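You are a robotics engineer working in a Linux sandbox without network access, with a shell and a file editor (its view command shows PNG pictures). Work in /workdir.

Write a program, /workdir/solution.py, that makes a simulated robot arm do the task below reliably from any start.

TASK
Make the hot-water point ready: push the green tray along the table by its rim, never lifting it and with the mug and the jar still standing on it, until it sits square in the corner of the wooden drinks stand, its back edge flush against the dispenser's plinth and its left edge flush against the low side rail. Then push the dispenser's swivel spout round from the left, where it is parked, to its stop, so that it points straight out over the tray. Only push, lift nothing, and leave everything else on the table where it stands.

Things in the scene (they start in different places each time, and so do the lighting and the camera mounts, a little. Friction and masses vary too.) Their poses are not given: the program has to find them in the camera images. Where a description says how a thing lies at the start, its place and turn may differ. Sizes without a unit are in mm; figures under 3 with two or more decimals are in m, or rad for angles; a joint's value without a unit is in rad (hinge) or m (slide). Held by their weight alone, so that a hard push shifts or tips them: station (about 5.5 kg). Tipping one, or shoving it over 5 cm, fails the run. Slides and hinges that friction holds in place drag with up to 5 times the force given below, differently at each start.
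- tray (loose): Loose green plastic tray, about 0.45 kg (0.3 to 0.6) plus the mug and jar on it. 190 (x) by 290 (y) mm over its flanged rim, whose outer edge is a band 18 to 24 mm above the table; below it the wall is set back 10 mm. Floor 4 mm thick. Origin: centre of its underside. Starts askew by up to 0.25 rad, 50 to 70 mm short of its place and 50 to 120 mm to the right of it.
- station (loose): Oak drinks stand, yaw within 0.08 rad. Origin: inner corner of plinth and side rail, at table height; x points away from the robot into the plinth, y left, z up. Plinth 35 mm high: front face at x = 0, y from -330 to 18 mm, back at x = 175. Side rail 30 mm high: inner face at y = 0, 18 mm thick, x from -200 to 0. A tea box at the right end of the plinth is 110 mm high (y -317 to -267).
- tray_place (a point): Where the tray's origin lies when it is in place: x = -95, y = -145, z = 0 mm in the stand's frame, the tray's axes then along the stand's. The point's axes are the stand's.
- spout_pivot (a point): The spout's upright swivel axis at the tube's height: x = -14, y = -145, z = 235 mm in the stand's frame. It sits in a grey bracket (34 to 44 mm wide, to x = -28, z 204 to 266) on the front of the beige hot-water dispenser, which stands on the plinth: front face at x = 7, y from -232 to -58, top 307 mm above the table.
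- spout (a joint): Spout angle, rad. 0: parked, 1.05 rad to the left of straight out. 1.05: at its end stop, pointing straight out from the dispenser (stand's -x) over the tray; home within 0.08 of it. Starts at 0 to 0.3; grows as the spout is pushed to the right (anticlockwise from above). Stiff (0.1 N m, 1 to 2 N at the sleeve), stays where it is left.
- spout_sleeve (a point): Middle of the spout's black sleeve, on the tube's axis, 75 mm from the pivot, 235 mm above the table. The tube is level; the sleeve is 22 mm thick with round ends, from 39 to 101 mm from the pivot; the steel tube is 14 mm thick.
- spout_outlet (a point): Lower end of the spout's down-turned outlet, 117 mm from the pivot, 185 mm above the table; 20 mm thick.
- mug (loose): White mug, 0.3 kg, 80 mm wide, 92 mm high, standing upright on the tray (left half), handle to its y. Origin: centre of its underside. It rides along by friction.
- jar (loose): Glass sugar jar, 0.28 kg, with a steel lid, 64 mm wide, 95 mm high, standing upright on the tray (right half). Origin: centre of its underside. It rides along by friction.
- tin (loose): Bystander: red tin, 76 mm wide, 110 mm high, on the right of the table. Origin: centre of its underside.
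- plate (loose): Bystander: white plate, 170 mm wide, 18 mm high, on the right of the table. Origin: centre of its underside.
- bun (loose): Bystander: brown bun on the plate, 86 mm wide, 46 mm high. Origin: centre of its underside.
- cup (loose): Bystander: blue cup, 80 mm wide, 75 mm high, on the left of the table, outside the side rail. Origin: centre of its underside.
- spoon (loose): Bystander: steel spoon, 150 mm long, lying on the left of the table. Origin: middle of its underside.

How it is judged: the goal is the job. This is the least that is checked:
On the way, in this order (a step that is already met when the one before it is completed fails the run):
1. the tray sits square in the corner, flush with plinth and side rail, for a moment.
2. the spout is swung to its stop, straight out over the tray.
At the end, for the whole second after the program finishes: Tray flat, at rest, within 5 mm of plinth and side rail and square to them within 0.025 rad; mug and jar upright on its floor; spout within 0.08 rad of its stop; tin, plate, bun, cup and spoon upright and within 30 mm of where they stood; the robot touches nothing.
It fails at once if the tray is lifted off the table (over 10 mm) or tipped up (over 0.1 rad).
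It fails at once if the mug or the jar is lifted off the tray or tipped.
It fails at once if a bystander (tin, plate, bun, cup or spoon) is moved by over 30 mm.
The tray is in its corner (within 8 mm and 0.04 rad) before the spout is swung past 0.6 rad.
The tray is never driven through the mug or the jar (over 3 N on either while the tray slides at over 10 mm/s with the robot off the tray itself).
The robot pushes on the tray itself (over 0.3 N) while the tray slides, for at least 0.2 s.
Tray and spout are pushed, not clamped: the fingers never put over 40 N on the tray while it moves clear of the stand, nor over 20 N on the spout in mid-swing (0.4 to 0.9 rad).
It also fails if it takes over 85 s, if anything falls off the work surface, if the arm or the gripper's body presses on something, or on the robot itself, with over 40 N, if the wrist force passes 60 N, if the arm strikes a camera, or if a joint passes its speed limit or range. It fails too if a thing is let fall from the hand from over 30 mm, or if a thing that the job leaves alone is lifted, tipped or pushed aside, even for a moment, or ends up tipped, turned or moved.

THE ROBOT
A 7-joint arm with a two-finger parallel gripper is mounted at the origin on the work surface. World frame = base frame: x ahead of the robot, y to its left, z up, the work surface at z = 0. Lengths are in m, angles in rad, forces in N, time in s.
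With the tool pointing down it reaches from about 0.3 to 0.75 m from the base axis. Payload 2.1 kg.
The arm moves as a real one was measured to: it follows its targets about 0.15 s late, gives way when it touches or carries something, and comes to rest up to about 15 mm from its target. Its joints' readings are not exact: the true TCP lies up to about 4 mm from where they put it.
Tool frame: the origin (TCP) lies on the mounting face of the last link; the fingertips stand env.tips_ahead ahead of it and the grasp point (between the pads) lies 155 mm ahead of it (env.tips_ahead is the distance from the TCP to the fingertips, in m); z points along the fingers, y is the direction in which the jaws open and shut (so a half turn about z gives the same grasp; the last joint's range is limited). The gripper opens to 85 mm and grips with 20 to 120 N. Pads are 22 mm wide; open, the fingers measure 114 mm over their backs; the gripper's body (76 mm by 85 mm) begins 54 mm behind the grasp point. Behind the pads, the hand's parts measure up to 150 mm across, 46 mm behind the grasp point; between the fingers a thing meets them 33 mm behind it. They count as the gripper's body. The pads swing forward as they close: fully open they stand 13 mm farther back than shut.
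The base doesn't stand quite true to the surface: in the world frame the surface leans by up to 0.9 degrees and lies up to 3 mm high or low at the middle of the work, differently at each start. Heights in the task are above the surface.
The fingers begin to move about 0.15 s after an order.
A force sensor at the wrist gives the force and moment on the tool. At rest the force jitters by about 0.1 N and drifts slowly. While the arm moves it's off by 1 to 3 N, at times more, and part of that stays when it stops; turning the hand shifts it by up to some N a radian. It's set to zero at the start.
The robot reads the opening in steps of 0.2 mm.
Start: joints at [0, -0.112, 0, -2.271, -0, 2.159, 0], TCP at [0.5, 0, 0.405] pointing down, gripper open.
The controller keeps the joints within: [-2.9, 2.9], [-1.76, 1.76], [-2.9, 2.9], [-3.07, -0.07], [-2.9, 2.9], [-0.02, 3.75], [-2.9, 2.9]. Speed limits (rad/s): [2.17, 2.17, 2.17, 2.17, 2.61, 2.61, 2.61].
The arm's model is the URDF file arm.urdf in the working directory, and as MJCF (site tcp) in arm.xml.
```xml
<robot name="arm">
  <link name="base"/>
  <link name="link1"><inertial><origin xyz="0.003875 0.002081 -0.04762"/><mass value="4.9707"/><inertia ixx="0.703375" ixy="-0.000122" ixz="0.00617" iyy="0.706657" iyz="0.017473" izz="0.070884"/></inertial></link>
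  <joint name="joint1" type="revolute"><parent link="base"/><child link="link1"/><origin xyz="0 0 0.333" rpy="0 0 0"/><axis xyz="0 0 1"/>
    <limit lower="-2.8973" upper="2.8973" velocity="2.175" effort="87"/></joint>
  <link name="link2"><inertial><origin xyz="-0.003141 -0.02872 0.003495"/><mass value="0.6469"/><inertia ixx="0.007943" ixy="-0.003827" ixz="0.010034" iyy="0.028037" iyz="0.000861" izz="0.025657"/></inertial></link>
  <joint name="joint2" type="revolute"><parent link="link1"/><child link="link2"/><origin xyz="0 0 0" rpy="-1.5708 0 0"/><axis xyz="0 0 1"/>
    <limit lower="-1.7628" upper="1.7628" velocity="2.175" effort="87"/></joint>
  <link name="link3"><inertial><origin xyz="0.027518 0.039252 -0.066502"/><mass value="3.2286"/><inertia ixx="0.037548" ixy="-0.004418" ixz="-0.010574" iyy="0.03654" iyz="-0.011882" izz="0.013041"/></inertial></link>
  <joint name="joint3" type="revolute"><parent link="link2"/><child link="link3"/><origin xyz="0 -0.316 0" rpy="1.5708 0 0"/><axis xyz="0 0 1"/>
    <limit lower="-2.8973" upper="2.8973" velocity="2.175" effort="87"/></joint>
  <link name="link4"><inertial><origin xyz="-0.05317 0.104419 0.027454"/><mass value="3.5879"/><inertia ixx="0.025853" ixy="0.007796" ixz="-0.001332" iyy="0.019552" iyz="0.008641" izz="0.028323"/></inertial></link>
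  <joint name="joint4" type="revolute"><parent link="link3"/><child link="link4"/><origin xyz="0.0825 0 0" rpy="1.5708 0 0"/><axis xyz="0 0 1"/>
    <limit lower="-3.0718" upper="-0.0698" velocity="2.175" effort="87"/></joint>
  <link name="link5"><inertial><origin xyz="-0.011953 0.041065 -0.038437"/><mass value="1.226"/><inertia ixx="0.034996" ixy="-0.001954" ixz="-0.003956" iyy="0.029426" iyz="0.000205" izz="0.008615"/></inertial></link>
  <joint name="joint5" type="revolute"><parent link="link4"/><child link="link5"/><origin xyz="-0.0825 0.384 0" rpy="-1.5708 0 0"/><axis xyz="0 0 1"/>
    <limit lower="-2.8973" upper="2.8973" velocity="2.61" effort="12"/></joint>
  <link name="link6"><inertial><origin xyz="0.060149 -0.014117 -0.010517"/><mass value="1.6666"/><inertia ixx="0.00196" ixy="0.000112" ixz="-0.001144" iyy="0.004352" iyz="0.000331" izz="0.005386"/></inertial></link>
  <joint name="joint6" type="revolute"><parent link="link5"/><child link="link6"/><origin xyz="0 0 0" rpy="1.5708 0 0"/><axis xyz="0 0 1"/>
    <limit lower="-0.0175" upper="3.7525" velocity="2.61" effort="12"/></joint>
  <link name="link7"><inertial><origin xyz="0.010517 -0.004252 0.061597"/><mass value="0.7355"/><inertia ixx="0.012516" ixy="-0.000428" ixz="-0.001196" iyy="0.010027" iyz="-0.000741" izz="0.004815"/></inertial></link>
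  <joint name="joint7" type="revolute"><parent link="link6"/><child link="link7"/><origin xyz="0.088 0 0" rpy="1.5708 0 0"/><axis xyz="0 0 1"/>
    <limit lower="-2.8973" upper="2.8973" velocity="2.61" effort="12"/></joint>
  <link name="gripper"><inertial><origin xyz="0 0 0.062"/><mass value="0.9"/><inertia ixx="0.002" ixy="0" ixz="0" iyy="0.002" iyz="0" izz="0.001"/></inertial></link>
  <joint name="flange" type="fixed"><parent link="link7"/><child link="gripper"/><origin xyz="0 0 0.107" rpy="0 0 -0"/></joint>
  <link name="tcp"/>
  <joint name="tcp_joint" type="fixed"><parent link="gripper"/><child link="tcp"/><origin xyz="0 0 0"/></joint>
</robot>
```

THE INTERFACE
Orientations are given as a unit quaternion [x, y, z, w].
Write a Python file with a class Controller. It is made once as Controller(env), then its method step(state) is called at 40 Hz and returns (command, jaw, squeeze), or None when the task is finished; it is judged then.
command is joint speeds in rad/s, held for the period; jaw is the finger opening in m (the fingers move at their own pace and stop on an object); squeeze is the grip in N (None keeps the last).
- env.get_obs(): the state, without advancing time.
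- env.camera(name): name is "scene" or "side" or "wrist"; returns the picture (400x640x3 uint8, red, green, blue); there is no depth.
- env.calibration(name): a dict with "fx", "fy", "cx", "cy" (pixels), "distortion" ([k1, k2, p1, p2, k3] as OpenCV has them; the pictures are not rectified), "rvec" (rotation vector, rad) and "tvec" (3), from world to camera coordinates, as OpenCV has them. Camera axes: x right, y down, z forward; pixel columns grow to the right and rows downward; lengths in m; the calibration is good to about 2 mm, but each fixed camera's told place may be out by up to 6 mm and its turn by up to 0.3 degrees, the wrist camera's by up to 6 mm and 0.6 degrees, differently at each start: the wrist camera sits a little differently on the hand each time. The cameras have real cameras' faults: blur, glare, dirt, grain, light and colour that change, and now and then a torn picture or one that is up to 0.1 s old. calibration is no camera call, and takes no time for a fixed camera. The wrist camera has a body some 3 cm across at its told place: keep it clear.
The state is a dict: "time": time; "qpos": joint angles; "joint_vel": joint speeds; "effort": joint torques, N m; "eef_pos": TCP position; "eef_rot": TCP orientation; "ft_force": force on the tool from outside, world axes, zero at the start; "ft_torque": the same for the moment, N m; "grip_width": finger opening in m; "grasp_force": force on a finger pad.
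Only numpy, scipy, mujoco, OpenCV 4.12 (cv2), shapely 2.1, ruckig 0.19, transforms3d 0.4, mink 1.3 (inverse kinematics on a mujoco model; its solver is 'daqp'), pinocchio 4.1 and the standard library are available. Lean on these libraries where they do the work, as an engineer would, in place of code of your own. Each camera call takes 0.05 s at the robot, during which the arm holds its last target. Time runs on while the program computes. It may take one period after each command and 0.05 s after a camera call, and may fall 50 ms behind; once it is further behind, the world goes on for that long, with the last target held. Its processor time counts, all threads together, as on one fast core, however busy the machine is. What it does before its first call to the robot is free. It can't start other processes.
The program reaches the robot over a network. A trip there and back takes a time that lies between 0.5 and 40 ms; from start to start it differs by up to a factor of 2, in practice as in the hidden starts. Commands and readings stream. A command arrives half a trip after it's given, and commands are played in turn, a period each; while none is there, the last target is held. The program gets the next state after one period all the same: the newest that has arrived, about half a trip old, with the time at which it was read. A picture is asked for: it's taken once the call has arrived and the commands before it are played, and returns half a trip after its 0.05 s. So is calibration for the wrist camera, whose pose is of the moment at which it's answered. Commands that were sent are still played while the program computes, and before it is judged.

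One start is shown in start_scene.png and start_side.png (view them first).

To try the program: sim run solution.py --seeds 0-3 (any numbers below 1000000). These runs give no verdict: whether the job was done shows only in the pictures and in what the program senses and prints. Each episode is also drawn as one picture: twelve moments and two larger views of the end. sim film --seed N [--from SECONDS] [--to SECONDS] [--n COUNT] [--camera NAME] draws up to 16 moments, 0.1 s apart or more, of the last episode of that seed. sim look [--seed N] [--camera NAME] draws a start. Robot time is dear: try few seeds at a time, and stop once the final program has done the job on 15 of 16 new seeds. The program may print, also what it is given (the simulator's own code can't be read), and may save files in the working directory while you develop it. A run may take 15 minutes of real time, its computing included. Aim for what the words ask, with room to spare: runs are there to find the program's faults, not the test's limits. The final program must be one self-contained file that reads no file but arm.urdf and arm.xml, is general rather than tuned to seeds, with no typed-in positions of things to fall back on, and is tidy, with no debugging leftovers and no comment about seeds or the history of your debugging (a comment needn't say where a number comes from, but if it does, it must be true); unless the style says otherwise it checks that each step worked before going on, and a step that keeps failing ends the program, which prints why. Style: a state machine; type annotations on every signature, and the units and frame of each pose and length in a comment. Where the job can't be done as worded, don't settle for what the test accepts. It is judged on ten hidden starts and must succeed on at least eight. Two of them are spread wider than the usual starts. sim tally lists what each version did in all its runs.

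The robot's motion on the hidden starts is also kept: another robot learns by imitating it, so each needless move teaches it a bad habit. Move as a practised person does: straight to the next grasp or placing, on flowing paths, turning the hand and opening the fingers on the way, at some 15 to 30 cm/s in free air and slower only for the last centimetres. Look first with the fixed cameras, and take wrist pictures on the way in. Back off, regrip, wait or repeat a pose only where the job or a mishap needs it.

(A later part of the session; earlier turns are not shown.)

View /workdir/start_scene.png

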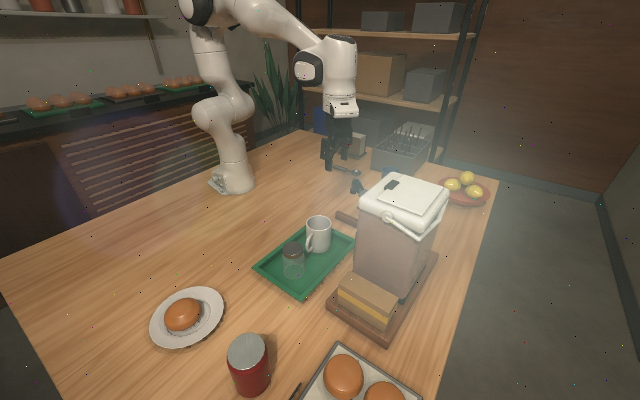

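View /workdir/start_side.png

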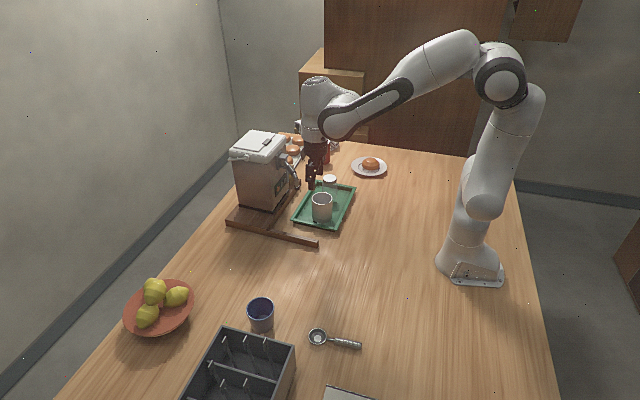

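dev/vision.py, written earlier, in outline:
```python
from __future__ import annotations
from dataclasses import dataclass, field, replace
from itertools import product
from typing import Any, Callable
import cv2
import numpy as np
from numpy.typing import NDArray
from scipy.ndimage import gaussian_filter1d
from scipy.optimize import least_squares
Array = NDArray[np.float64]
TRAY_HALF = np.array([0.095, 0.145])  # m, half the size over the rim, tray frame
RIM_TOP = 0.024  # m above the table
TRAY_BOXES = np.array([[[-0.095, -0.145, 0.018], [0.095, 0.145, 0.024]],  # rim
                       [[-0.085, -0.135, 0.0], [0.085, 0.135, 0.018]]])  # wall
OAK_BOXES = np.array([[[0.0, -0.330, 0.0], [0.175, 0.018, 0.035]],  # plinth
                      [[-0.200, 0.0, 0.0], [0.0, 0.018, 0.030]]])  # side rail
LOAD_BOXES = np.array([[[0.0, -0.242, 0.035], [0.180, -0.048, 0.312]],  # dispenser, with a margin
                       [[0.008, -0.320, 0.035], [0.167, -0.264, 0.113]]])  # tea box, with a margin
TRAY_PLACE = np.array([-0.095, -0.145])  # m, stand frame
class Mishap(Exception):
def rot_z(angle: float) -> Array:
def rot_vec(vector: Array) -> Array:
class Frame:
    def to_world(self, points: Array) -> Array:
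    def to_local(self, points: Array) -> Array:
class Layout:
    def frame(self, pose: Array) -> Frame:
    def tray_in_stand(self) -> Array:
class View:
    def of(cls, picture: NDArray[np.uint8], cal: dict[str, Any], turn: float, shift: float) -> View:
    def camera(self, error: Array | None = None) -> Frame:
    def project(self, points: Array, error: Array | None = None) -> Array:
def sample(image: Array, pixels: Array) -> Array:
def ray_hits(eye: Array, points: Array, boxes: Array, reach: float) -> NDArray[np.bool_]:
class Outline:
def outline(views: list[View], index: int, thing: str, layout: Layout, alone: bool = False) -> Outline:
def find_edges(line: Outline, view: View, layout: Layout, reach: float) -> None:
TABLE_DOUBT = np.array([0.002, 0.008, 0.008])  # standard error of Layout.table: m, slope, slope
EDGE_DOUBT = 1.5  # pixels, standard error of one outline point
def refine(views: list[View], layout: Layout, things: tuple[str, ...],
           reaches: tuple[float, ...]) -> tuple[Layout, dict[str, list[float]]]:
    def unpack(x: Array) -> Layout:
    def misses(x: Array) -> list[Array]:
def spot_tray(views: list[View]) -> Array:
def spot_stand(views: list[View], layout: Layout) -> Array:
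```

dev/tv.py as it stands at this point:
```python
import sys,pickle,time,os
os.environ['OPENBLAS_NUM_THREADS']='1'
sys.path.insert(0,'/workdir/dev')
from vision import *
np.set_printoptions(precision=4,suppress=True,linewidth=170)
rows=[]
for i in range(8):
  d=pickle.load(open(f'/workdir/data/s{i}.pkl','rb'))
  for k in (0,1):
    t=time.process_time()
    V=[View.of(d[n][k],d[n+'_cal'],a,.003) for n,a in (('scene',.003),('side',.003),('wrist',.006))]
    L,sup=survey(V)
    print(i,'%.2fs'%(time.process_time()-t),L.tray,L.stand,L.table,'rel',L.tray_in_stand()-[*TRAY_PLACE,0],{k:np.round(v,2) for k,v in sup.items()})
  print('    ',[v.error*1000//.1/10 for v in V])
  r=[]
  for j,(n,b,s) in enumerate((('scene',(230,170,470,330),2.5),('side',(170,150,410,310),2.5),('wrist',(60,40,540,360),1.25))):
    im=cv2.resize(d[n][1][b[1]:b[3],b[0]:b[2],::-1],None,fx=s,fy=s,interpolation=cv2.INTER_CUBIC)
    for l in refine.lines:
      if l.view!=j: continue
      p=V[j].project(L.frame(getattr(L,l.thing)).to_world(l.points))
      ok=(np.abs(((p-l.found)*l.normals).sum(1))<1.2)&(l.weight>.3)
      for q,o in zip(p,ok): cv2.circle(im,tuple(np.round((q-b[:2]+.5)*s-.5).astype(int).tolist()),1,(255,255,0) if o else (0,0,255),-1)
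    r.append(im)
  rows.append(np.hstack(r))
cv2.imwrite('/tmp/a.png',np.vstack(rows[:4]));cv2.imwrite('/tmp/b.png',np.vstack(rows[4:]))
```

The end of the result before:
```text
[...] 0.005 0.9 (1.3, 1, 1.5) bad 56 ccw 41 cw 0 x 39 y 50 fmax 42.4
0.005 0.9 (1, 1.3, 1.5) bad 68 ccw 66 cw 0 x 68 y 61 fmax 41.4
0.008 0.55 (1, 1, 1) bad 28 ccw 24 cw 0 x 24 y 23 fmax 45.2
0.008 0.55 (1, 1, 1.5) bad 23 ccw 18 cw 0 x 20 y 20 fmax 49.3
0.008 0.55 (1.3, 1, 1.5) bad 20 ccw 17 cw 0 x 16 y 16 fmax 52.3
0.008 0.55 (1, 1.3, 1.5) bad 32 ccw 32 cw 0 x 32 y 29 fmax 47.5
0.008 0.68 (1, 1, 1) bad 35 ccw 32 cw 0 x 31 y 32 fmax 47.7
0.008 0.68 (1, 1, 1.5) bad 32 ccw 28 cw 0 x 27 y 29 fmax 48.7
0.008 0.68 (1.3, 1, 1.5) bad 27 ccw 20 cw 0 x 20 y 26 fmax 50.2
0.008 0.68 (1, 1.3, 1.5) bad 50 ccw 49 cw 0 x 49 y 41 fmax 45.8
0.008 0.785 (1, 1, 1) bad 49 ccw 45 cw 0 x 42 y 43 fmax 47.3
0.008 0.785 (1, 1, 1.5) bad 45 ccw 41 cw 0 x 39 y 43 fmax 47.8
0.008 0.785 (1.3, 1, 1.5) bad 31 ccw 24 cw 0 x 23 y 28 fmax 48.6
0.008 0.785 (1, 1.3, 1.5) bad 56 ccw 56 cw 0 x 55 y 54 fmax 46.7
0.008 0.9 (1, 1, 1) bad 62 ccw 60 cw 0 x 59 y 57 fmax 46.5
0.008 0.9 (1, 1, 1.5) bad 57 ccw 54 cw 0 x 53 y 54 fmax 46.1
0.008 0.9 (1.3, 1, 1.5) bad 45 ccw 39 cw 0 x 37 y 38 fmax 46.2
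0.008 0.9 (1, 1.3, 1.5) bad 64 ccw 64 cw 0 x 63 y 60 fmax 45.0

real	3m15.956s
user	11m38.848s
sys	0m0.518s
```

```bash
cd /workdir; cat > dev/room.py <<'E'
import sys,pickle,os
sys.path.insert(0,'/workdir/dev')
from vision import *
np.set_printoptions(precision=3,suppress=True,linewidth=170)
def back(v,px,z):
    c=v.camera();r=c.rot@np.linalg.solve(v.matrix,[*px,1.]);return c.pos+r*(z-c.pos[2])/r[2]
tin=[(237,343),(235,353),(262,337),(263,312),(253,364),(252,347),(258,356),(260,353)]
plate=[(180,335),(188,328),(197,333),(190,336),(201,335),(180,315),(158,334),(195,314)]
jar=[(201,177),(230,258),(90,139),(232,216),(187,229),(137,148),(278,190),(152,205)]
mug=[(293,208),(321,255),(182,159),(329,202),(260,209),(229,187),(351,137),(234,203)]
for i in range(8):
    d=pickle.load(open(f'/workdir/data/s{i}.pkl','rb'))
    V=[View.of(d[n][0],d[n+'_cal'],a,.003) for n,a in (('scene',.003),('side',.003),('wrist',.006))]
    L,_=survey(V);S=L.frame(L.stand);T=L.frame(L.tray)
    a,b=back(V[0],tin[i],.11),back(V[0],plate[i],.018)
    print(i,'tin',a[:2],S.to_local(a)[:2],'plate',b[:2],S.to_local(b)[:2],'jar',T.to_local(back(V[2],jar[i],.099))[:2],'mug',T.to_local(back(V[2],mug[i],.096))[:2])
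E
python dev/room.py
cat > dev/pushsim2.py <<'E'
# own planar test of the two flat pushes
import mujoco, numpy as np, sys
from multiprocessing import Pool
def R(a): return np.array([[np.cos(a),-np.sin(a)],[np.sin(a),np.cos(a)]])
def run(a):
    seed,off,drift,off2,d2=a
    r=np.random.default_rng(seed)
    mt,mw,mf=r.uniform(.25,.7),r.uniform(.25,.8),r.uniform(.5,1.2)
    p0=np.array([-.095-r.uniform(.045,.075),-.145-r.uniform(.04,.14)]);y0=r.uniform(-.3,.3)
    xml=f'''<mujoco><option timestep=".004" cone="elliptic" impratio="5" integrator="implicitfast"/><default><geom contype="0" conaffinity="0"/></default><worldbody>
    <geom name="t" type="plane" size="1 1 .1"/>
    <geom name="p" type="box" pos=".0875 -.156 .0175" size=".0875 .174 .0175"/><geom name="r" type="box" pos="-.1 .009 .015" size=".1 .009 .015"/>
    <body pos="{p0[0]} {p0[1]} 0" euler="0 0 {np.degrees(y0)}"><freejoint/><geom name="b" type="box" pos="0 0 .002" size=".085 .135 .002" mass="{r.uniform(.3,.6)}"/>
    <geom name="f" type="box" pos="0 0 .021" size=".095 .145 .003" mass=".01"/>
    <geom type="cylinder" size=".04 .046" pos="{r.uniform(-.025,.025)} .05 .05" mass=".3"/><geom type="cylinder" size=".03 .046" pos="{r.uniform(-.03,.03)} -.07 .05" mass=".28"/></body>
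    <body gravcomp="1"><joint type="slide" axis="1 0 0" damping="100"/><joint type="slide" axis="0 1 0" damping="100"/><joint axis="0 0 1" damping="1"/>
    <geom name="a" type="box" pos="0 .0465 .028" size=".011 .004 .019" mass="2"/><geom name="c" type="box" pos="0 -.0465 .028" size=".011 .004 .019" mass="2"/></body></worldbody>
    <contact><pair geom1="t" geom2="b" friction="{mt} {mt}"/><pair geom1="p" geom2="f" friction="{mw} {mw}"/><pair geom1="r" geom2="f" friction="{mw} {mw}"/>
    <pair geom1="a" geom2="f" friction="{mf} {mf}"/><pair geom1="c" geom2="f" friction="{mf} {mf}"/></contact></mujoco>'''
    m=mujoco.MjModel.from_xml_string(xml);d=mujoco.MjData(m)
    K=np.array([1000,1000,15.])
    def pose(): return np.array([d.qpos[0],d.qpos[1],2*np.arctan2(d.qpos[6],d.qpos[3])])
    def stroke(h0,h1,n):
        d.qpos[7:]=h0;d.qpos[7:9]-=.01*n;d.qvel[:]=0
        f0=mt*m.body_mass[1]*9.81;g=d.qpos[7:].copy()
        for i in range(1200):
            t=i*.004;u=np.clip((t-.3)/1.5,0,1)
            g=h0+(h1-h0)*u;g[:2]+=n*(min(0,t-.3)/30+max(0,t-1.8)*.015)
            f=K*(g-d.qpos[7:]);d.qfrc_applied[6:]=f;mujoco.mj_step(m,d)
            if t>1.9 and f[:2]@n>f0+8:break
        return pose()-[-.095,-.145,0]
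    p1=np.array([-.095,min(p0[1]+drift,-.145-.03)])
    c=np.array([-.106,off])
    a=stroke(np.r_[p0+R(y0)@c,y0],np.r_[p1+c,0],np.array([1.,0]))
    q=pose();c=np.array([off2,-.156])
    b=stroke(np.r_[q[:2]+c,np.pi/2],np.r_[np.array([-.095+d2,-.145])+c,np.pi/2],np.array([0,1.]))
    return [*a,*b,a[1]-.145-p1[1]]
if __name__=='__main__':
  with Pool(4) as P:
    for off,drift,off2,d2 in ((0,0,0,.004),(-.02,.02,0,.004),(-.03,.025,-.015,.004),(-.02,.02,-.015,0.),(-.02,.02,-.03,.004),(0,.02,-.015,.004)):
        o=np.array(P.map(run,[(s,off,drift,off2,d2) for s in range(80)]))
        print(off,drift,off2,d2,'first: x %.1f yaw %.3f..%.3f slip %.0f..%.0f| end x %.1f y %.1f yaw %.3f'%(o[:,0].min()*1e3,o[:,2].min(),o[:,2].max(),o[:,6].min()*1e3,o[:,6].max()*1e3,o[:,3].min()*1e3,o[:,4].min()*1e3,abs(o[:,5]).max()),'bad',((o[:,3]<-.002)|(o[:,4]<-.002)|(abs(o[:,5])>.01)).sum())
E
time python dev/pushsim2.py
```

```text
0 tin [ 0.59  -0.523] [-0.036 -0.681] plate [ 0.416 -0.556] [-0.207 -0.728] jar [-0.032 -0.082] mug [-0.     0.032]
1 tin [ 0.605 -0.536] [-0.158 -0.683] plate [ 0.418 -0.524] [-0.343 -0.658] jar [ 0.01  -0.051] mug [0.019 0.073]
2 tin [ 0.638 -0.493] [ 0.03  -0.533] plate [ 0.459 -0.536] [-0.145 -0.589] jar [-0.022 -0.068] mug [-0.02   0.038]
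3 tin [ 0.6   -0.459] [-0.091 -0.647] plate [ 0.453 -0.558] [-0.241 -0.744] jar [-0.008 -0.058] mug [-0.01   0.068]
4 tin [ 0.643 -0.512] [-0.016 -0.598] plate [ 0.449 -0.509] [-0.21  -0.608] jar [ 0.014 -0.052] mug [0.001 0.048]
5 tin [ 0.629 -0.51 ] [-0.016 -0.588] plate [ 0.384 -0.515] [-0.261 -0.603] jar [-0.025 -0.071] mug [-0.009  0.043]
6 tin [ 0.64  -0.512] [ 0.039 -0.741] plate [ 0.362 -0.571] [-0.237 -0.805] jar [ 0.034 -0.06 ] mug [-0.02   0.032]
7 tin [ 0.631 -0.523] [-0.018 -0.646] plate [ 0.391 -0.498] [-0.26  -0.634] jar [-0.011 -0.066] mug [-0.002  0.037]
0 0 0 0.004 first: x -16.8 yaw -0.081..0.120 slip -10..9| end x -12.0 y -21.7 yaw 0.016 bad 19
-0.02 0.02 0 0.004 first: x -15.6 yaw -0.071..0.052 slip -18..4| end x -9.3 y -20.5 yaw 0.014 bad 17
-0.03 0.025 -0.015 0.004 first: x -13.9 yaw -0.078..0.055 slip -20..5| end x -10.5 y -26.4 yaw 0.007 bad 14
-0.02 0.02 -0.015 0.0 first: x -15.6 yaw -0.071..0.052 slip -18..4| end x -10.6 y -24.6 yaw 0.008 bad 13
-0.02 0.02 -0.03 0.004 first: x -15.6 yaw -0.071..0.052 slip -18..4| end x -6.6 y -16.9 yaw 0.010 bad 15
0 0.02 -0.015 0.004 first: x -17.8 yaw -0.129..0.034 slip -26..-0| end x -16.7 y -19.5 yaw 0.007 bad 25

real	0m24.334s
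user	1m32.259s
sys	0m0.274s
```

```bash
cd /workdir; sed -i 's/if t>1.9 and f\[:2\]@n>f0+8:break/if t>2.3 and (f[:2]-100*d.qvel[6:8])@n>f0+8 and abs(d.qvel[6:8]@n)<.008:break/; s/max(0,t-1.8)\*.015/max(0,t-1.8)*.012/' dev/pushsim2.py; time python dev/pushsim2.py
```

```text
0 0 0 0.004 first: x -11.4 yaw -0.042..0.075 slip -10..11| end x -6.5 y -10.7 yaw 0.010 bad 9
-0.02 0.02 0 0.004 first: x -7.2 yaw -0.028..0.042 slip -18..4| end x -4.5 y -13.6 yaw 0.009 bad 5
-0.03 0.025 -0.015 0.004 first: x -4.9 yaw -0.028..0.048 slip -20..5| end x -0.6 y -10.4 yaw 0.003 bad 4
-0.02 0.02 -0.015 0.0 first: x -7.2 yaw -0.028..0.042 slip -18..4| end x -3.1 y -0.4 yaw 0.006 bad 4
-0.02 0.02 -0.03 0.004 first: x -7.2 yaw -0.028..0.042 slip -18..4| end x -1.1 y -14.4 yaw 0.007 bad 4
0 0.02 -0.015 0.004 first: x -14.3 yaw -0.104..0.028 slip -24..0| end x -13.8 y -9.4 yaw 0.004 bad 13

real	0m23.661s
user	1m29.862s
sys	0m0.263s
```

```bash
cd /workdir/dev; sed -e 's/^            if t>2.3/            if i%25==0: print("%.1f"%t,(pose()-[-.095,-.145,0]).round(4),(f[:2]-100*d.qvel[6:8]).round(1),round(f0,1),d.qpos[2].round(4))\n&/' pushsim2.py > /tmp/p3.py; python -c "
import pushsim2,sys,numpy as np
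sys.path.insert(0,'/tmp');import p3
for s in range(80):
    o=pushsim2.run((s,-.03,.025,-.015,.004))
    if o[4]<-.005: print(s,o);p3.run((s,-.03,.025,-.015,.004));break
"
```

```text
4 [np.float64(1.3188013754800165e-06), np.float64(-0.08336226030114746), np.float64(-0.0011675364011751713), np.float64(-0.00017601009842772852), np.float64(-0.008200113913397838), np.float64(0.0009084036281551289), np.float64(-0.007626677101644497)]
0.0 [-0.0474 -0.1007 -0.0741] [0. 0.] 7.5 -0.0001
0.1 [-0.0474 -0.1007 -0.0741] [0.8 0. ] 7.5 -0.0001
0.2 [-0.0474 -0.1007 -0.0741] [0.3 0. ] 7.5 -0.0001
0.3 [-0.0474 -0.1007 -0.0741] [0. 0.] 7.5 -0.0001
0.4 [-0.0474 -0.1007 -0.0741] [0.6 0.4] 7.5 -0.0001
0.5 [-0.0474 -0.1007 -0.0741] [6.5 1.9] 7.5 -0.0001
0.6 [-0.0473 -0.1007 -0.074 ] [9.4 3. ] 7.5 -0.0001
0.7 [-0.0469 -0.1006 -0.0736] [11.9  3.9] 7.5 -0.0
0.8 [-0.0461 -0.1003 -0.0729] [14.   4.7] 7.5 -0.0
0.9 [-0.0432 -0.0991 -0.0688] [13.4  4.6] 7.5 -0.0001
1.0 [-0.0421 -0.0987 -0.0684] [16.3  5.7] 7.5 -0.0002
1.1 [-0.0392 -0.0977 -0.0659] [12.9  4.3] 7.5 -0.0
1.2 [-0.0341 -0.0959 -0.0605] [14.2  4.9] 7.5 -0.0002
1.3 [-0.0308 -0.0943 -0.0544] [13.   4.8] 7.5 -0.0002
1.4 [-0.029  -0.0936 -0.0525] [13.9  5.2] 7.5 -0.0001
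1.5 [-0.0238 -0.0917 -0.0465] [11.2  3.9] 7.5 -0.0
1.6 [-0.0215 -0.0908 -0.0437] [15.4  5.6] 7.5 -0.0001
1.7 [-0.0205 -0.0903 -0.0424] [16.8  6.1] 7.5 -0.0002
1.8 [-0.0158 -0.0881 -0.0321] [8.8 4.1] 7.5 0.0001
1.9 [-0.0086 -0.085  -0.0193] [4.4 1.8] 7.5 -0.0
2.0 [-0.0072 -0.0846 -0.0193] [9.7 3.2] 7.5 -0.0
2.1 [-0.0067 -0.0845 -0.0187] [10.2  3.1] 7.5 -0.0
2.2 [-0.0062 -0.0843 -0.0181] [10.7  3. ] 7.5 -0.0
2.3 [-0.0055 -0.0841 -0.0174] [11.1  2.9] 7.5 -0.0
2.4 [-0.0045 -0.0839 -0.016 ] [11.5  2.8] 7.5 -0.0
2.5 [-0.0038 -0.0837 -0.0152] [11.6  2.6] 7.5 -0.0001
2.6 [-0.003  -0.0836 -0.0143] [12.   2.5] 7.5 -0.0002
2.7 [-0.0014 -0.0831 -0.0099] [10.2  3.2] 7.5 -0.0001
2.8 [-0.0007 -0.0832 -0.0054] [12.4  3.3] 7.5 -0.0001
2.9 [-0.0005 -0.0832 -0.0043] [13.5  3.4] 7.5 -0.0001
3.0 [-0.0003 -0.0833 -0.003 ] [14.4  3.6] 7.5 -0.0001
3.1 [-0.     -0.0833 -0.0015] [15.3  3.9] 7.5 -0.0001
0.0 [-0.     -0.0834 -0.0012] [0. 0.] 7.5 -0.0001
0.1 [-0.     -0.0834 -0.0009] [0.  0.8] 7.5 -0.0001
0.2 [-0.0001 -0.0834 -0.0008] [0.  0.3] 7.5 -0.0001
0.3 [-0.0001 -0.0834 -0.0008] [0. 0.] 7.5 -0.0001
0.4 [-0.0001 -0.0833 -0.0007] [0.2 4.1] 7.5 -0.0001
0.5 [-0.0001 -0.0832 -0.0007] [ 0.5 10.7] 7.5 -0.0001
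0.6 [-0.0001 -0.0826 -0.0006] [ 0.7 15. ] 7.5 -0.0
0.7 [-0.0001 -0.0815 -0.0006] [ 1.  18.9] 7.5 -0.0001
0.8 [-0.     -0.0768 -0.0001] [ 0.7 11.1] 7.5 -0.0
0.9 [-0.0003 -0.0672 -0.0012] [ 1.  12.3] 7.5 -0.0002
1.0 [-0.0002 -0.0615  0.0004] [0.7 8.1] 7.5 -0.0001
1.1 [-0.0001 -0.0579  0.0003] [ 1.4 17.7] 7.5 -0.0001
1.2 [ 0.     -0.0548 -0.0007] [ 2.2 13. ] 7.5 -0.0002
1.3 [-0.     -0.051   0.0002] [ 1.9 22.2] 7.5 -0.0001
1.4 [-0.     -0.0496  0.    ] [ 2.2 25.6] 7.5 -0.0002
1.5 [-0.0002 -0.046   0.0009] [ 2.1 21.9] 7.5 -0.0002
1.6 [-0.0002 -0.0371  0.0009] [ 1.  15.2] 7.5 0.0001
1.7 [-0.0002 -0.0251  0.001 ] [1.1 8.1] 7.5 0.0001
1.8 [-0.0001 -0.0188 -0.0009] [ 2.  18.6] 7.5 -0.0004
1.9 [-0.0001 -0.0187 -0.0009] [ 1.9 19.6] 7.5 -0.0002
2.0 [-0.0001 -0.0184 -0.0008] [ 1.9 20.3] 7.5 -0.0002
2.1 [-0.0001 -0.0178 -0.0006] [ 1.8 20.6] 7.5 -0.0001
2.2 [-0.0001 -0.017  -0.0003] [ 1.7 20.7] 7.5 -0.0003
2.3 [-0.     -0.0157 -0.0001] [ 1.6 20.1] 7.5 -0.0002
2.4 [-0.     -0.0142  0.    ] [ 1.7 19.7] 7.5 0.0
2.5 [-0.0002 -0.0087  0.0008] [ 1.4 12.2] 7.5 -0.0001
```

```bash
cd /workdir; cat > dev/motion.py <<'E'

# -------------------------------------------------------------------- motion
# A hand pose is a 6-vector: the point between the fingertips (x, y, z in m), the hand's heading
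# about z (rad), and its lean as a rotation vector (x, y in rad); all in the stand's frame.
# At heading 0 the jaws open along y and the wrist camera is on the side of -x.
PERIOD = 0.025  # s
TURN_LENGTH = 0.15  # m of path that a turn of 1 rad counts as
ACCELERATION = 0.7  # m/s^2, along and across a path
HAND_DOWN = np.diag([1.0, -1.0, -1.0])  # the tool's axes at heading 0 without lean


def hand_pose(xy: Array, z: float, heading: float, lean: float, towards: float) -> Array:
    """A hand pose whose fingers point off the vertical by lean (rad), to the bearing `towards` (rad)."""
    return np.array([xy[0], xy[1], z, heading, lean * np.sin(towards), -lean * np.cos(towards)])


def timed_path(knots: list[Array], speeds: list[float], first: float = 0.0, last: float = 0.0) -> Array:
    """Hand poses, one per period, along the B-spline with these control points.

    Each knot has a top speed (m/s); first and last are the speeds at the ends.
    """
    degree = min(3, len(knots) - 1)
    grid = np.r_[np.zeros(degree), np.linspace(0, 1, len(knots) - degree + 1), np.ones(degree)]
    curve = BSpline(grid, np.column_stack([knots, speeds]), degree)(np.linspace(0, 1, 200))
    poses, speed = curve[:, :6], curve[:, 6]
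    steps = np.diff(poses * np.repeat([1.0, TURN_LENGTH], 3), axis=0)
    lengths = np.linalg.norm(steps, axis=1) + 1e-9
    bend = np.linalg.norm(np.diff(steps / lengths[:, None], axis=0), axis=1) / lengths[1:]
    speed[1:-1] = np.minimum(speed[1:-1], np.sqrt(ACCELERATION / (bend + 1e-6)))
    speed[0], speed[-1] = first, last
    room = 2 * ACCELERATION * np.r_[0.0, np.cumsum(lengths)]
    square = np.minimum(np.minimum.accumulate(speed ** 2 - room) + room,
                        np.minimum.accumulate((speed ** 2 + room)[::-1])[::-1] - room)
    speed = np.sqrt(np.maximum(square, 1e-8))
    times = np.r_[0.0, np.cumsum(2 * lengths / (speed[1:] + speed[:-1]))]
    ticks = np.linspace(0, times[-1], max(2, round(times[-1] / PERIOD) + 1))[1:]
    return np.column_stack([np.interp(ticks, times, column) for column in poses.T])
E
cat > dev/head.py <<'E'
from scipy.interpolate import BSpline
import mink, mujoco, pickle
from scipy.spatial.transform import Rotation
E
cat > dev/ident_tail.py <<'E'

class Controller:
    def __init__(self, env):
        self.env=env
        self.model=mujoco.MjModel.from_xml_path('arm.xml')
        self.cfg=mink.Configuration(self.model)
        self.task=mink.FrameTask('tcp','site',1.0,0.3,lm_damping=0.0)
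        self.post=mink.PostureTask(self.model,0.003)
        self.gen=None;self.log=[]
    def ik(self,p):
        R=rot_vec([p[4],p[5],0])@rot_z(p[3])@HAND_DOWN
        self.task.set_target(mink.SE3.from_rotation_and_translation(mink.SO3.from_matrix(R),p[:3]-0.16*R[:,2]))
        self.post.set_target(self.cfg.q*[1,1,.95,1,1,1,1])
        for _ in range(2): self.cfg.integrate_inplace(mink.solve_ik(self.cfg,[self.task,self.post],PERIOD,'daqp',1e-6),PERIOD)
        return self.cfg.q
    def run(self,s):
        self.cfg.update(s['qpos']);q=s['qpos'].copy()
        h=.15;P=lambda x,y,z,a=0,l=.3,t=0:hand_pose([x,y],z,a,l,t)
        a=P(.5,0,.2445,0,0);b=P(.37,-.15,h);c=P(.45,-.125,h);d=P(.53,-.28,h,-1.57,.17,1.57);e=P(.53,-.2,h,-1.57,.17,1.57)
        segs=[timed_path([a,P(.35,-.15,.3),P(.34,-.15,h),b],[.25]*4,0,.06),timed_path([b,c],[.06]*2,.06,0),np.tile(c,(24,1)),
          timed_path([c,P(.42,-.15,h+.02),P(.42,-.32,h+.03,-.8,.2,.8),P(.53,-.33,h,-1.57,.17,1.57),d],[.25]*5,0,.06),timed_path([d,e],[.06]*2,.06,0),np.tile(e,(24,1)),
          timed_path([e,P(.45,-.2,.3,-1.3,.3,0),P(.45,.1,.3,-1.05,.6,-1.05)],[.25]*3),np.tile(P(.45,.1,.3,-1.05,.6,-1.05),(24,1))]
        for p in np.vstack(segs):
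            n=self.ik(p);v=(n-q)/PERIOD;q=n
            self.log.append(dict(self.s,ref=q.copy(),p=p))
            yield v,.085,None
        pickle.dump(self.log,open('/workdir/data/id_%d.pkl'%int(abs(self.env.calibration('scene')['tvec'][0])*1e7),'wb'))
    def step(self,s):
        self.s=s
        if self.gen is None:self.gen=self.run(s)
        return next(self.gen,None)
E
cat dev/vision.py dev/head.py dev/motion.py dev/ident_tail.py > dev/ident.py; sim run dev/ident.py --seeds 0-1
cat > dev/plot.py <<'E'
import cv2,numpy as np
def plot(t,panels,path,w=1400,h=190,marks=()):
    out=[];cols=[(0,0,220),(0,150,0),(220,0,0),(0,150,200),(180,0,180),(150,150,0),(0,0,0)]
    for name,Y in panels:
        Y=np.asarray(Y,float).reshape(len(t),-1);im=np.full((h,w,3),255,np.uint8)
        lo,hi=np.nanmin(Y),np.nanmax(Y)+1e-9;fy=lambda y:(h-8-(y-lo)/(hi-lo)*(h-22));fx=lambda x:50+(x-t[0])/(t[-1]-t[0])*(w-55)
        st=10**np.floor(np.log10((hi-lo)/3));st*=[k for k in (1,2,5,10) if (hi-lo)/(st*k)<8][0]
        for y in np.arange(np.ceil(lo/st)*st,hi,st):
            cv2.line(im,(50,int(fy(y))),(w,int(fy(y))),(215,)*3);cv2.putText(im,'%.3g'%round(y,6),(0,int(fy(y))+4),0,.4,(0,0,0))
        for x in np.arange(np.ceil(t[0]),t[-1]): cv2.line(im,(int(fx(x)),0),(int(fx(x)),h),(215,)*3);cv2.putText(im,'%d'%x,(int(fx(x)),h-2),0,.4,(0,0,0))
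        for x in marks: cv2.line(im,(int(fx(x)),0),(int(fx(x)),h),(120,200,255))
        for k in range(Y.shape[1]): cv2.polylines(im,[np.c_[fx(t),fy(Y[:,k])].astype(np.int32)],False,cols[k%7],1,cv2.LINE_AA)
        cv2.putText(im,name,(55,12),0,.45,(0,0,0));im[-1]=0;out.append(im)
    cv2.imwrite(path,np.vstack(out))
E
python -c "
import sys,glob,pickle,numpy as np;sys.path.insert(0,'dev')
from plot import plot
from scipy.spatial.transform import Rotation as Ro
L=pickle.load(open(sorted(glob.glob('data/id_*'))[0],'rb'));g=lambda k:np.array([l[k] for l in L])
t=g('time');q=g('qpos');r=g('ref');tip=g('eef_pos')+.16*Ro.from_quat(g('eef_rot')).as_matrix()[:,:,2]
dl=lambda a,n:np.vstack([np.tile(a[0],(n,1)),a[:-n]])
plot(t,[('refvel',np.gradient(r,axis=0)*40),('vel',g('joint_vel')),('qerr lag6 mrad',(q-dl(r,6))*1e3),('tip err lag6 mm',(tip-dl(g('p')[:,:3],6))*1e3),('F',g('ft_force'))],'/tmp/a.png',h=260)
"
```

View /tmp/a.png

```text
seed 0: ran (11.26 s)
  peaks (forces smoothed over 0.04 s; joint_speed as a share of its limit): {'wrist_N': 1.75, 'joint_speed': 0.57}
seed 1: ran (11.26 s)
  peaks (forces smoothed over 0.04 s; joint_speed as a share of its limit): {'wrist_N': 1.76, 'joint_speed': 0.57}
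seed 0 drawn, picture: /workdir/pics/film_10_0.png
seed 1 drawn, picture: /workdir/pics/film_10_1.png
2 run
```

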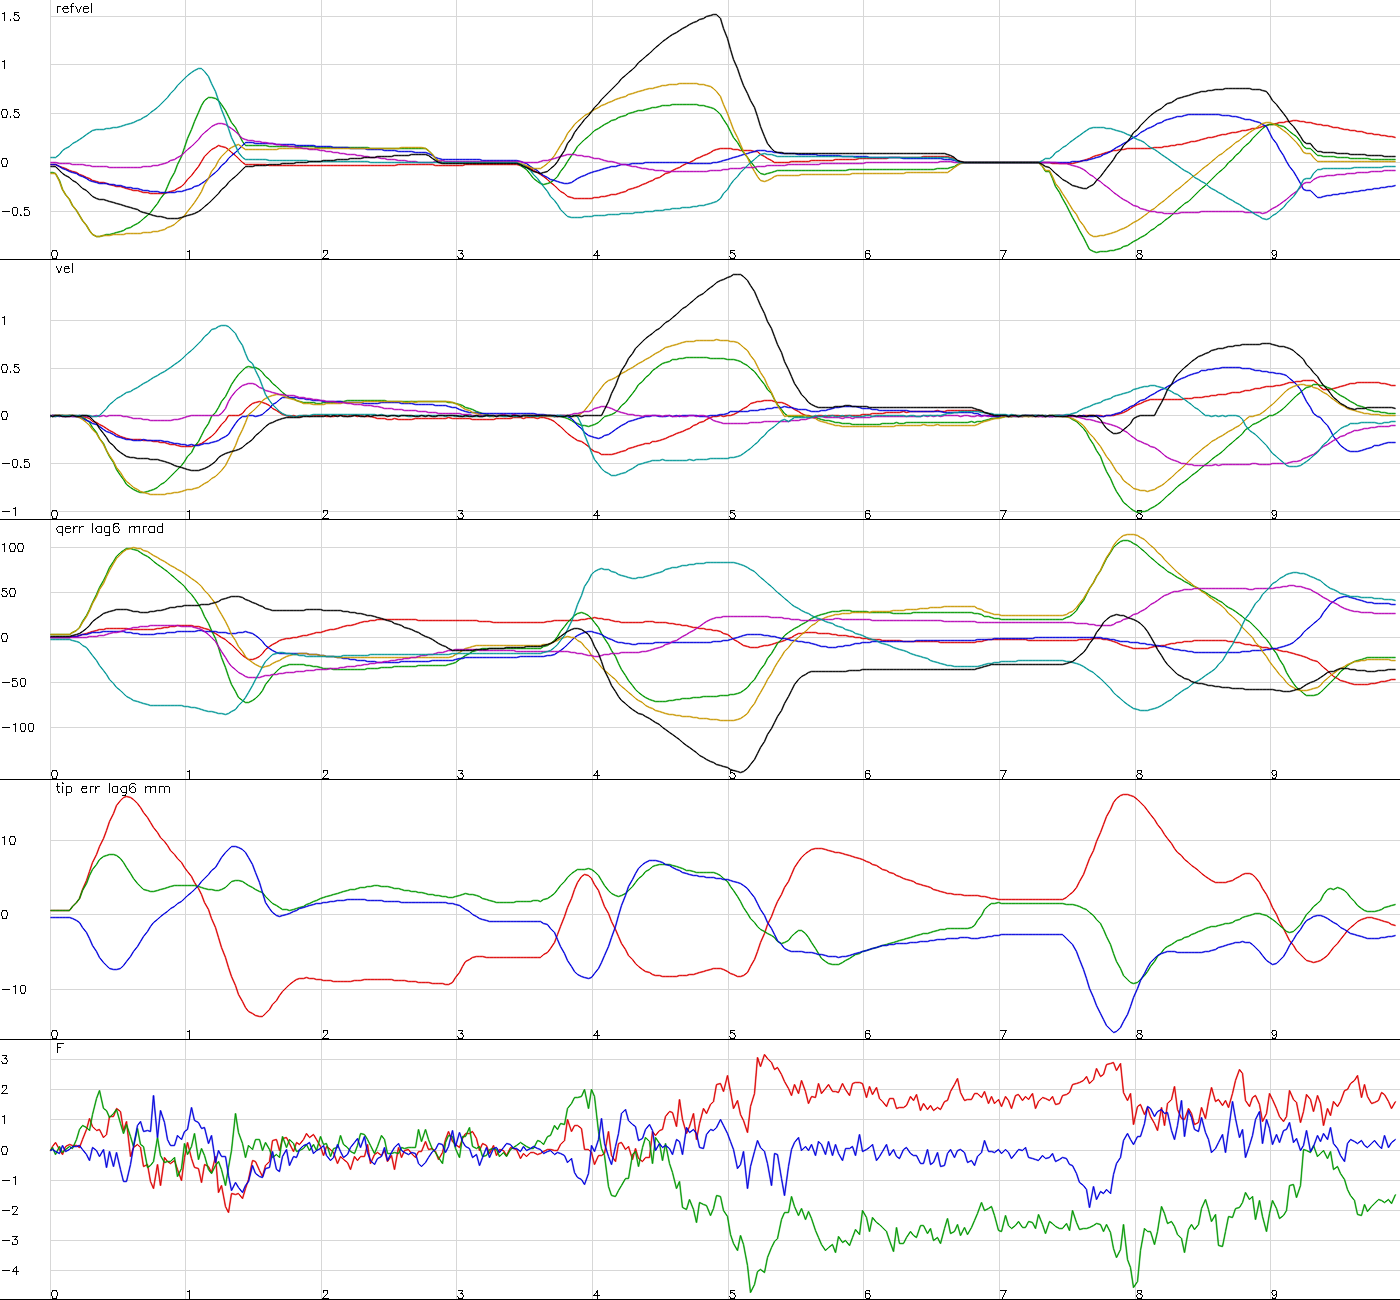

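```bash
cd /workdir; python -c "
import sys,glob,pickle,numpy as np
from scipy.ndimage import gaussian_filter1d as G
np.set_printoptions(precision=3,suppress=True,linewidth=170)
for f in sorted(glob.glob('data/id_*')):
  L=pickle.load(open(f,'rb'));g=lambda k:np.array([l[k] for l in L])
  t=g('time');q=g('qpos');r=g('ref');v=np.gradient(q,axis=0)*40;a=G(np.gradient(v,axis=0)*40,1,axis=0)
  print(f,t[:5],np.diff(t).max())
  dl=lambda a,n:np.vstack([np.tile(a[0],(n,1)),a[:-n]])
  for n in (2,3,4):
    o=[]
    for j in range(7):
      m=abs(v[:,j])>.03;A=np.c_[v[:,j],np.sign(v[:,j]),a[:,j],np.ones(len(t))][m];y=(dl(r,n)-q)[m,j]
      c=np.linalg.lstsq(A,y,rcond=None)[0];o.append([*c,np.std(A@c-y)*1e3])
    print(n);print(np.array(o).T)
"
```

```text
data/id_3814394.pkl [0.    0.017 0.042 0.067 0.092] 0.025000000000000355
2
[[ 0.16   0.171  0.121  0.182  0.183  0.148  0.17 ]
 [ 0.002  0.021  0.007  0.018  0.016  0.045  0.018]
 [ 0.01   0.021  0.013  0.022  0.008  0.013  0.01 ]
 [ 0.001  0.     0.    -0.002  0.001 -0.002  0.009]
 [11.145  7.144 11.621 12.856  3.243 11.225 11.871]]
3
[[ 0.133  0.15   0.098  0.162  0.158  0.127  0.146]
 [ 0.003  0.021  0.007  0.017  0.016  0.044  0.017]
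 [ 0.007  0.017  0.01   0.017  0.004  0.01   0.006]
 [ 0.001 -0.     0.    -0.002  0.002 -0.002  0.008]
 [10.861  5.923 11.373 12.232  3.109 11.03  11.561]]
4
[[ 0.106  0.129  0.075  0.141  0.134  0.106  0.122]
 [ 0.003  0.021  0.007  0.017  0.016  0.043  0.017]
 [ 0.005  0.013  0.008  0.013  0.001  0.006  0.003]
 [ 0.    -0.     0.    -0.002  0.002 -0.002  0.008]
 [10.665  5.489 11.205 11.89   3.068 11.051 11.421]]
data/id_3904817.pkl [0.    0.017 0.042 0.067 0.092] 0.025000000000000355
2
[[ 0.16   0.171  0.12   0.182  0.183  0.148  0.17 ]
 [ 0.002  0.021  0.007  0.018  0.016  0.045  0.018]
 [ 0.01   0.021  0.013  0.022  0.008  0.013  0.01 ]
 [ 0.001  0.     0.    -0.002  0.001 -0.002  0.009]
 [11.142  7.145 11.615 12.853  3.244 11.228 11.871]]
3
[[ 0.133  0.15   0.098  0.162  0.158  0.127  0.146]
 [ 0.003  0.021  0.007  0.017  0.016  0.044  0.017]
 [ 0.007  0.017  0.01   0.017  0.004  0.01   0.006]
 [ 0.001 -0.     0.    -0.002  0.002 -0.002  0.008]
 [10.858  5.923 11.373 12.228  3.108 11.034 11.562]]
4
[[ 0.106  0.129  0.075  0.141  0.134  0.106  0.122]
 [ 0.003  0.02   0.007  0.017  0.016  0.043  0.017]
 [ 0.005  0.013  0.008  0.013  0.001  0.006  0.003]
 [ 0.    -0.     0.    -0.002  0.002 -0.002  0.008]
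 [10.663  5.488 11.211 11.887  3.067 11.055 11.422]]
```

```bash
cd /workdir; cat > dev/fit.py <<'E'
import sys,glob,pickle,numpy as np,mujoco
from scipy.ndimage import gaussian_filter1d as G
np.set_printoptions(precision=3,suppress=True,linewidth=170)
m=mujoco.MjModel.from_xml_path('arm.xml');d=mujoco.MjData(m)
L=pickle.load(open(sorted(glob.glob('data/id_*'))[0],'rb'))[1:];g=lambda k:np.array([l[k] for l in L])
t=g('time');q=g('qpos');r=g('ref');v=np.gradient(q,axis=0)*40;a=np.gradient(v,axis=0)*40
for n in (1.5,2,2.5,3,3.5):
  e=np.array([np.interp(t-n/40,t,c) for c in r.T]).T-q
  A=[];b=[]
  for i in range(len(t)):
    d.qpos[:]=q[i];d.qvel[:]=v[i];d.qacc[:]=a[i];mujoco.mj_inverse(m,d);tau=d.qfrc_inverse-d.qfrc_bias
    J=np.zeros((6,7));mujoco.mj_jacSite(m,d,J[:3],J[3:],0);P,Q=J[:3].T@J[:3],J[3:].T@J[3:]
    X=np.c_[np.diag(e[i]),P@e[i],Q@e[i],-np.diag(v[i]),-P@v[i],-Q@v[i],-np.diag(np.sign(v[i]))]
    k=abs(v[i])>.03;A.append(X[k]);b.append(tau[k])
  A=np.vstack(A);b=np.concatenate(b)
  for kq in ([40,30,50,25,35,25,10],):
    c=np.linalg.lstsq(A[:,7:],b-A[:,:7]@kq,rcond=None)[0];print(n,'Kx',c[:2],'Dq',c[2:9],'Dx',c[9:11],'f',c[11:],'rms',np.std(A[:,7:]@c+A[:,:7]@kq-b))
  c=np.linalg.lstsq(A,b,rcond=None)[0];print('   free',c[:9],c[18:],np.std(A@c-b))
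E
python dev/fit.py
```

```text
1.5 Kx [228.727   6.434] Dq [9.092 6.82  8.516 5.938 5.879 3.492 1.659] Dx [17.805  1.428] f [0.421 0.733 0.663 0.658 0.698 1.1   0.38 ] rms 0.397611076277384
   free [ 16.957  26.596  21.708   5.444   7.844   8.368   1.3   285.149   3.449] [0.269 0.803 0.379 0.313 0.185 0.214 0.12 ] 0.28044753525333765
2 Kx [272.891   7.068] Dq [8.434 6.645 7.88  5.78  5.446 3.253 1.552] Dx [20.556  1.463] f [0.467 0.773 0.684 0.681 0.699 1.068 0.387] rms 0.36294901101781607
   free [ 20.075  29.177  24.384   6.826   9.237   9.721   1.626 315.13    3.716] [0.308 0.873 0.425 0.366 0.206 0.257 0.128] 0.27548777923176476
2.5 Kx [318.643   7.654] Dq [7.773 6.467 7.223 5.614 5.013 2.999 1.442] Dx [22.412  1.475] f [0.512 0.812 0.706 0.707 0.698 1.037 0.393] rms 0.3367835767894376
   free [ 23.453  32.194  27.129   8.577  10.862  11.119   1.988 345.048   4.075] [0.353 0.948 0.471 0.425 0.232 0.305 0.14 ] 0.2739224748341707
3 Kx [371.083   8.198] Dq [7.129 6.314 6.558 5.464 4.591 2.739 1.336] Dx [23.831  1.464] f [0.557 0.855 0.731 0.742 0.695 1.    0.398] rms 0.319209748576694
   free [ 27.601  35.881  30.387  11.044  12.74   12.656   2.411 378.247   4.598] [0.405 1.034 0.524 0.499 0.265 0.361 0.156] 0.2771024641179984
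3.5 Kx [421.858   8.663] Dq [6.488 6.152 5.882 5.303 4.168 2.463 1.226] Dx [23.813  1.429] f [0.598 0.891 0.754 0.776 0.691 0.965 0.401] rms 0.3141997278659679
   free [ 31.943  40.29   33.425  14.041  14.671  14.026   2.896 408.346   5.271] [0.461 1.127 0.571 0.578 0.3   0.414 0.176] 0.28491458961501087
```

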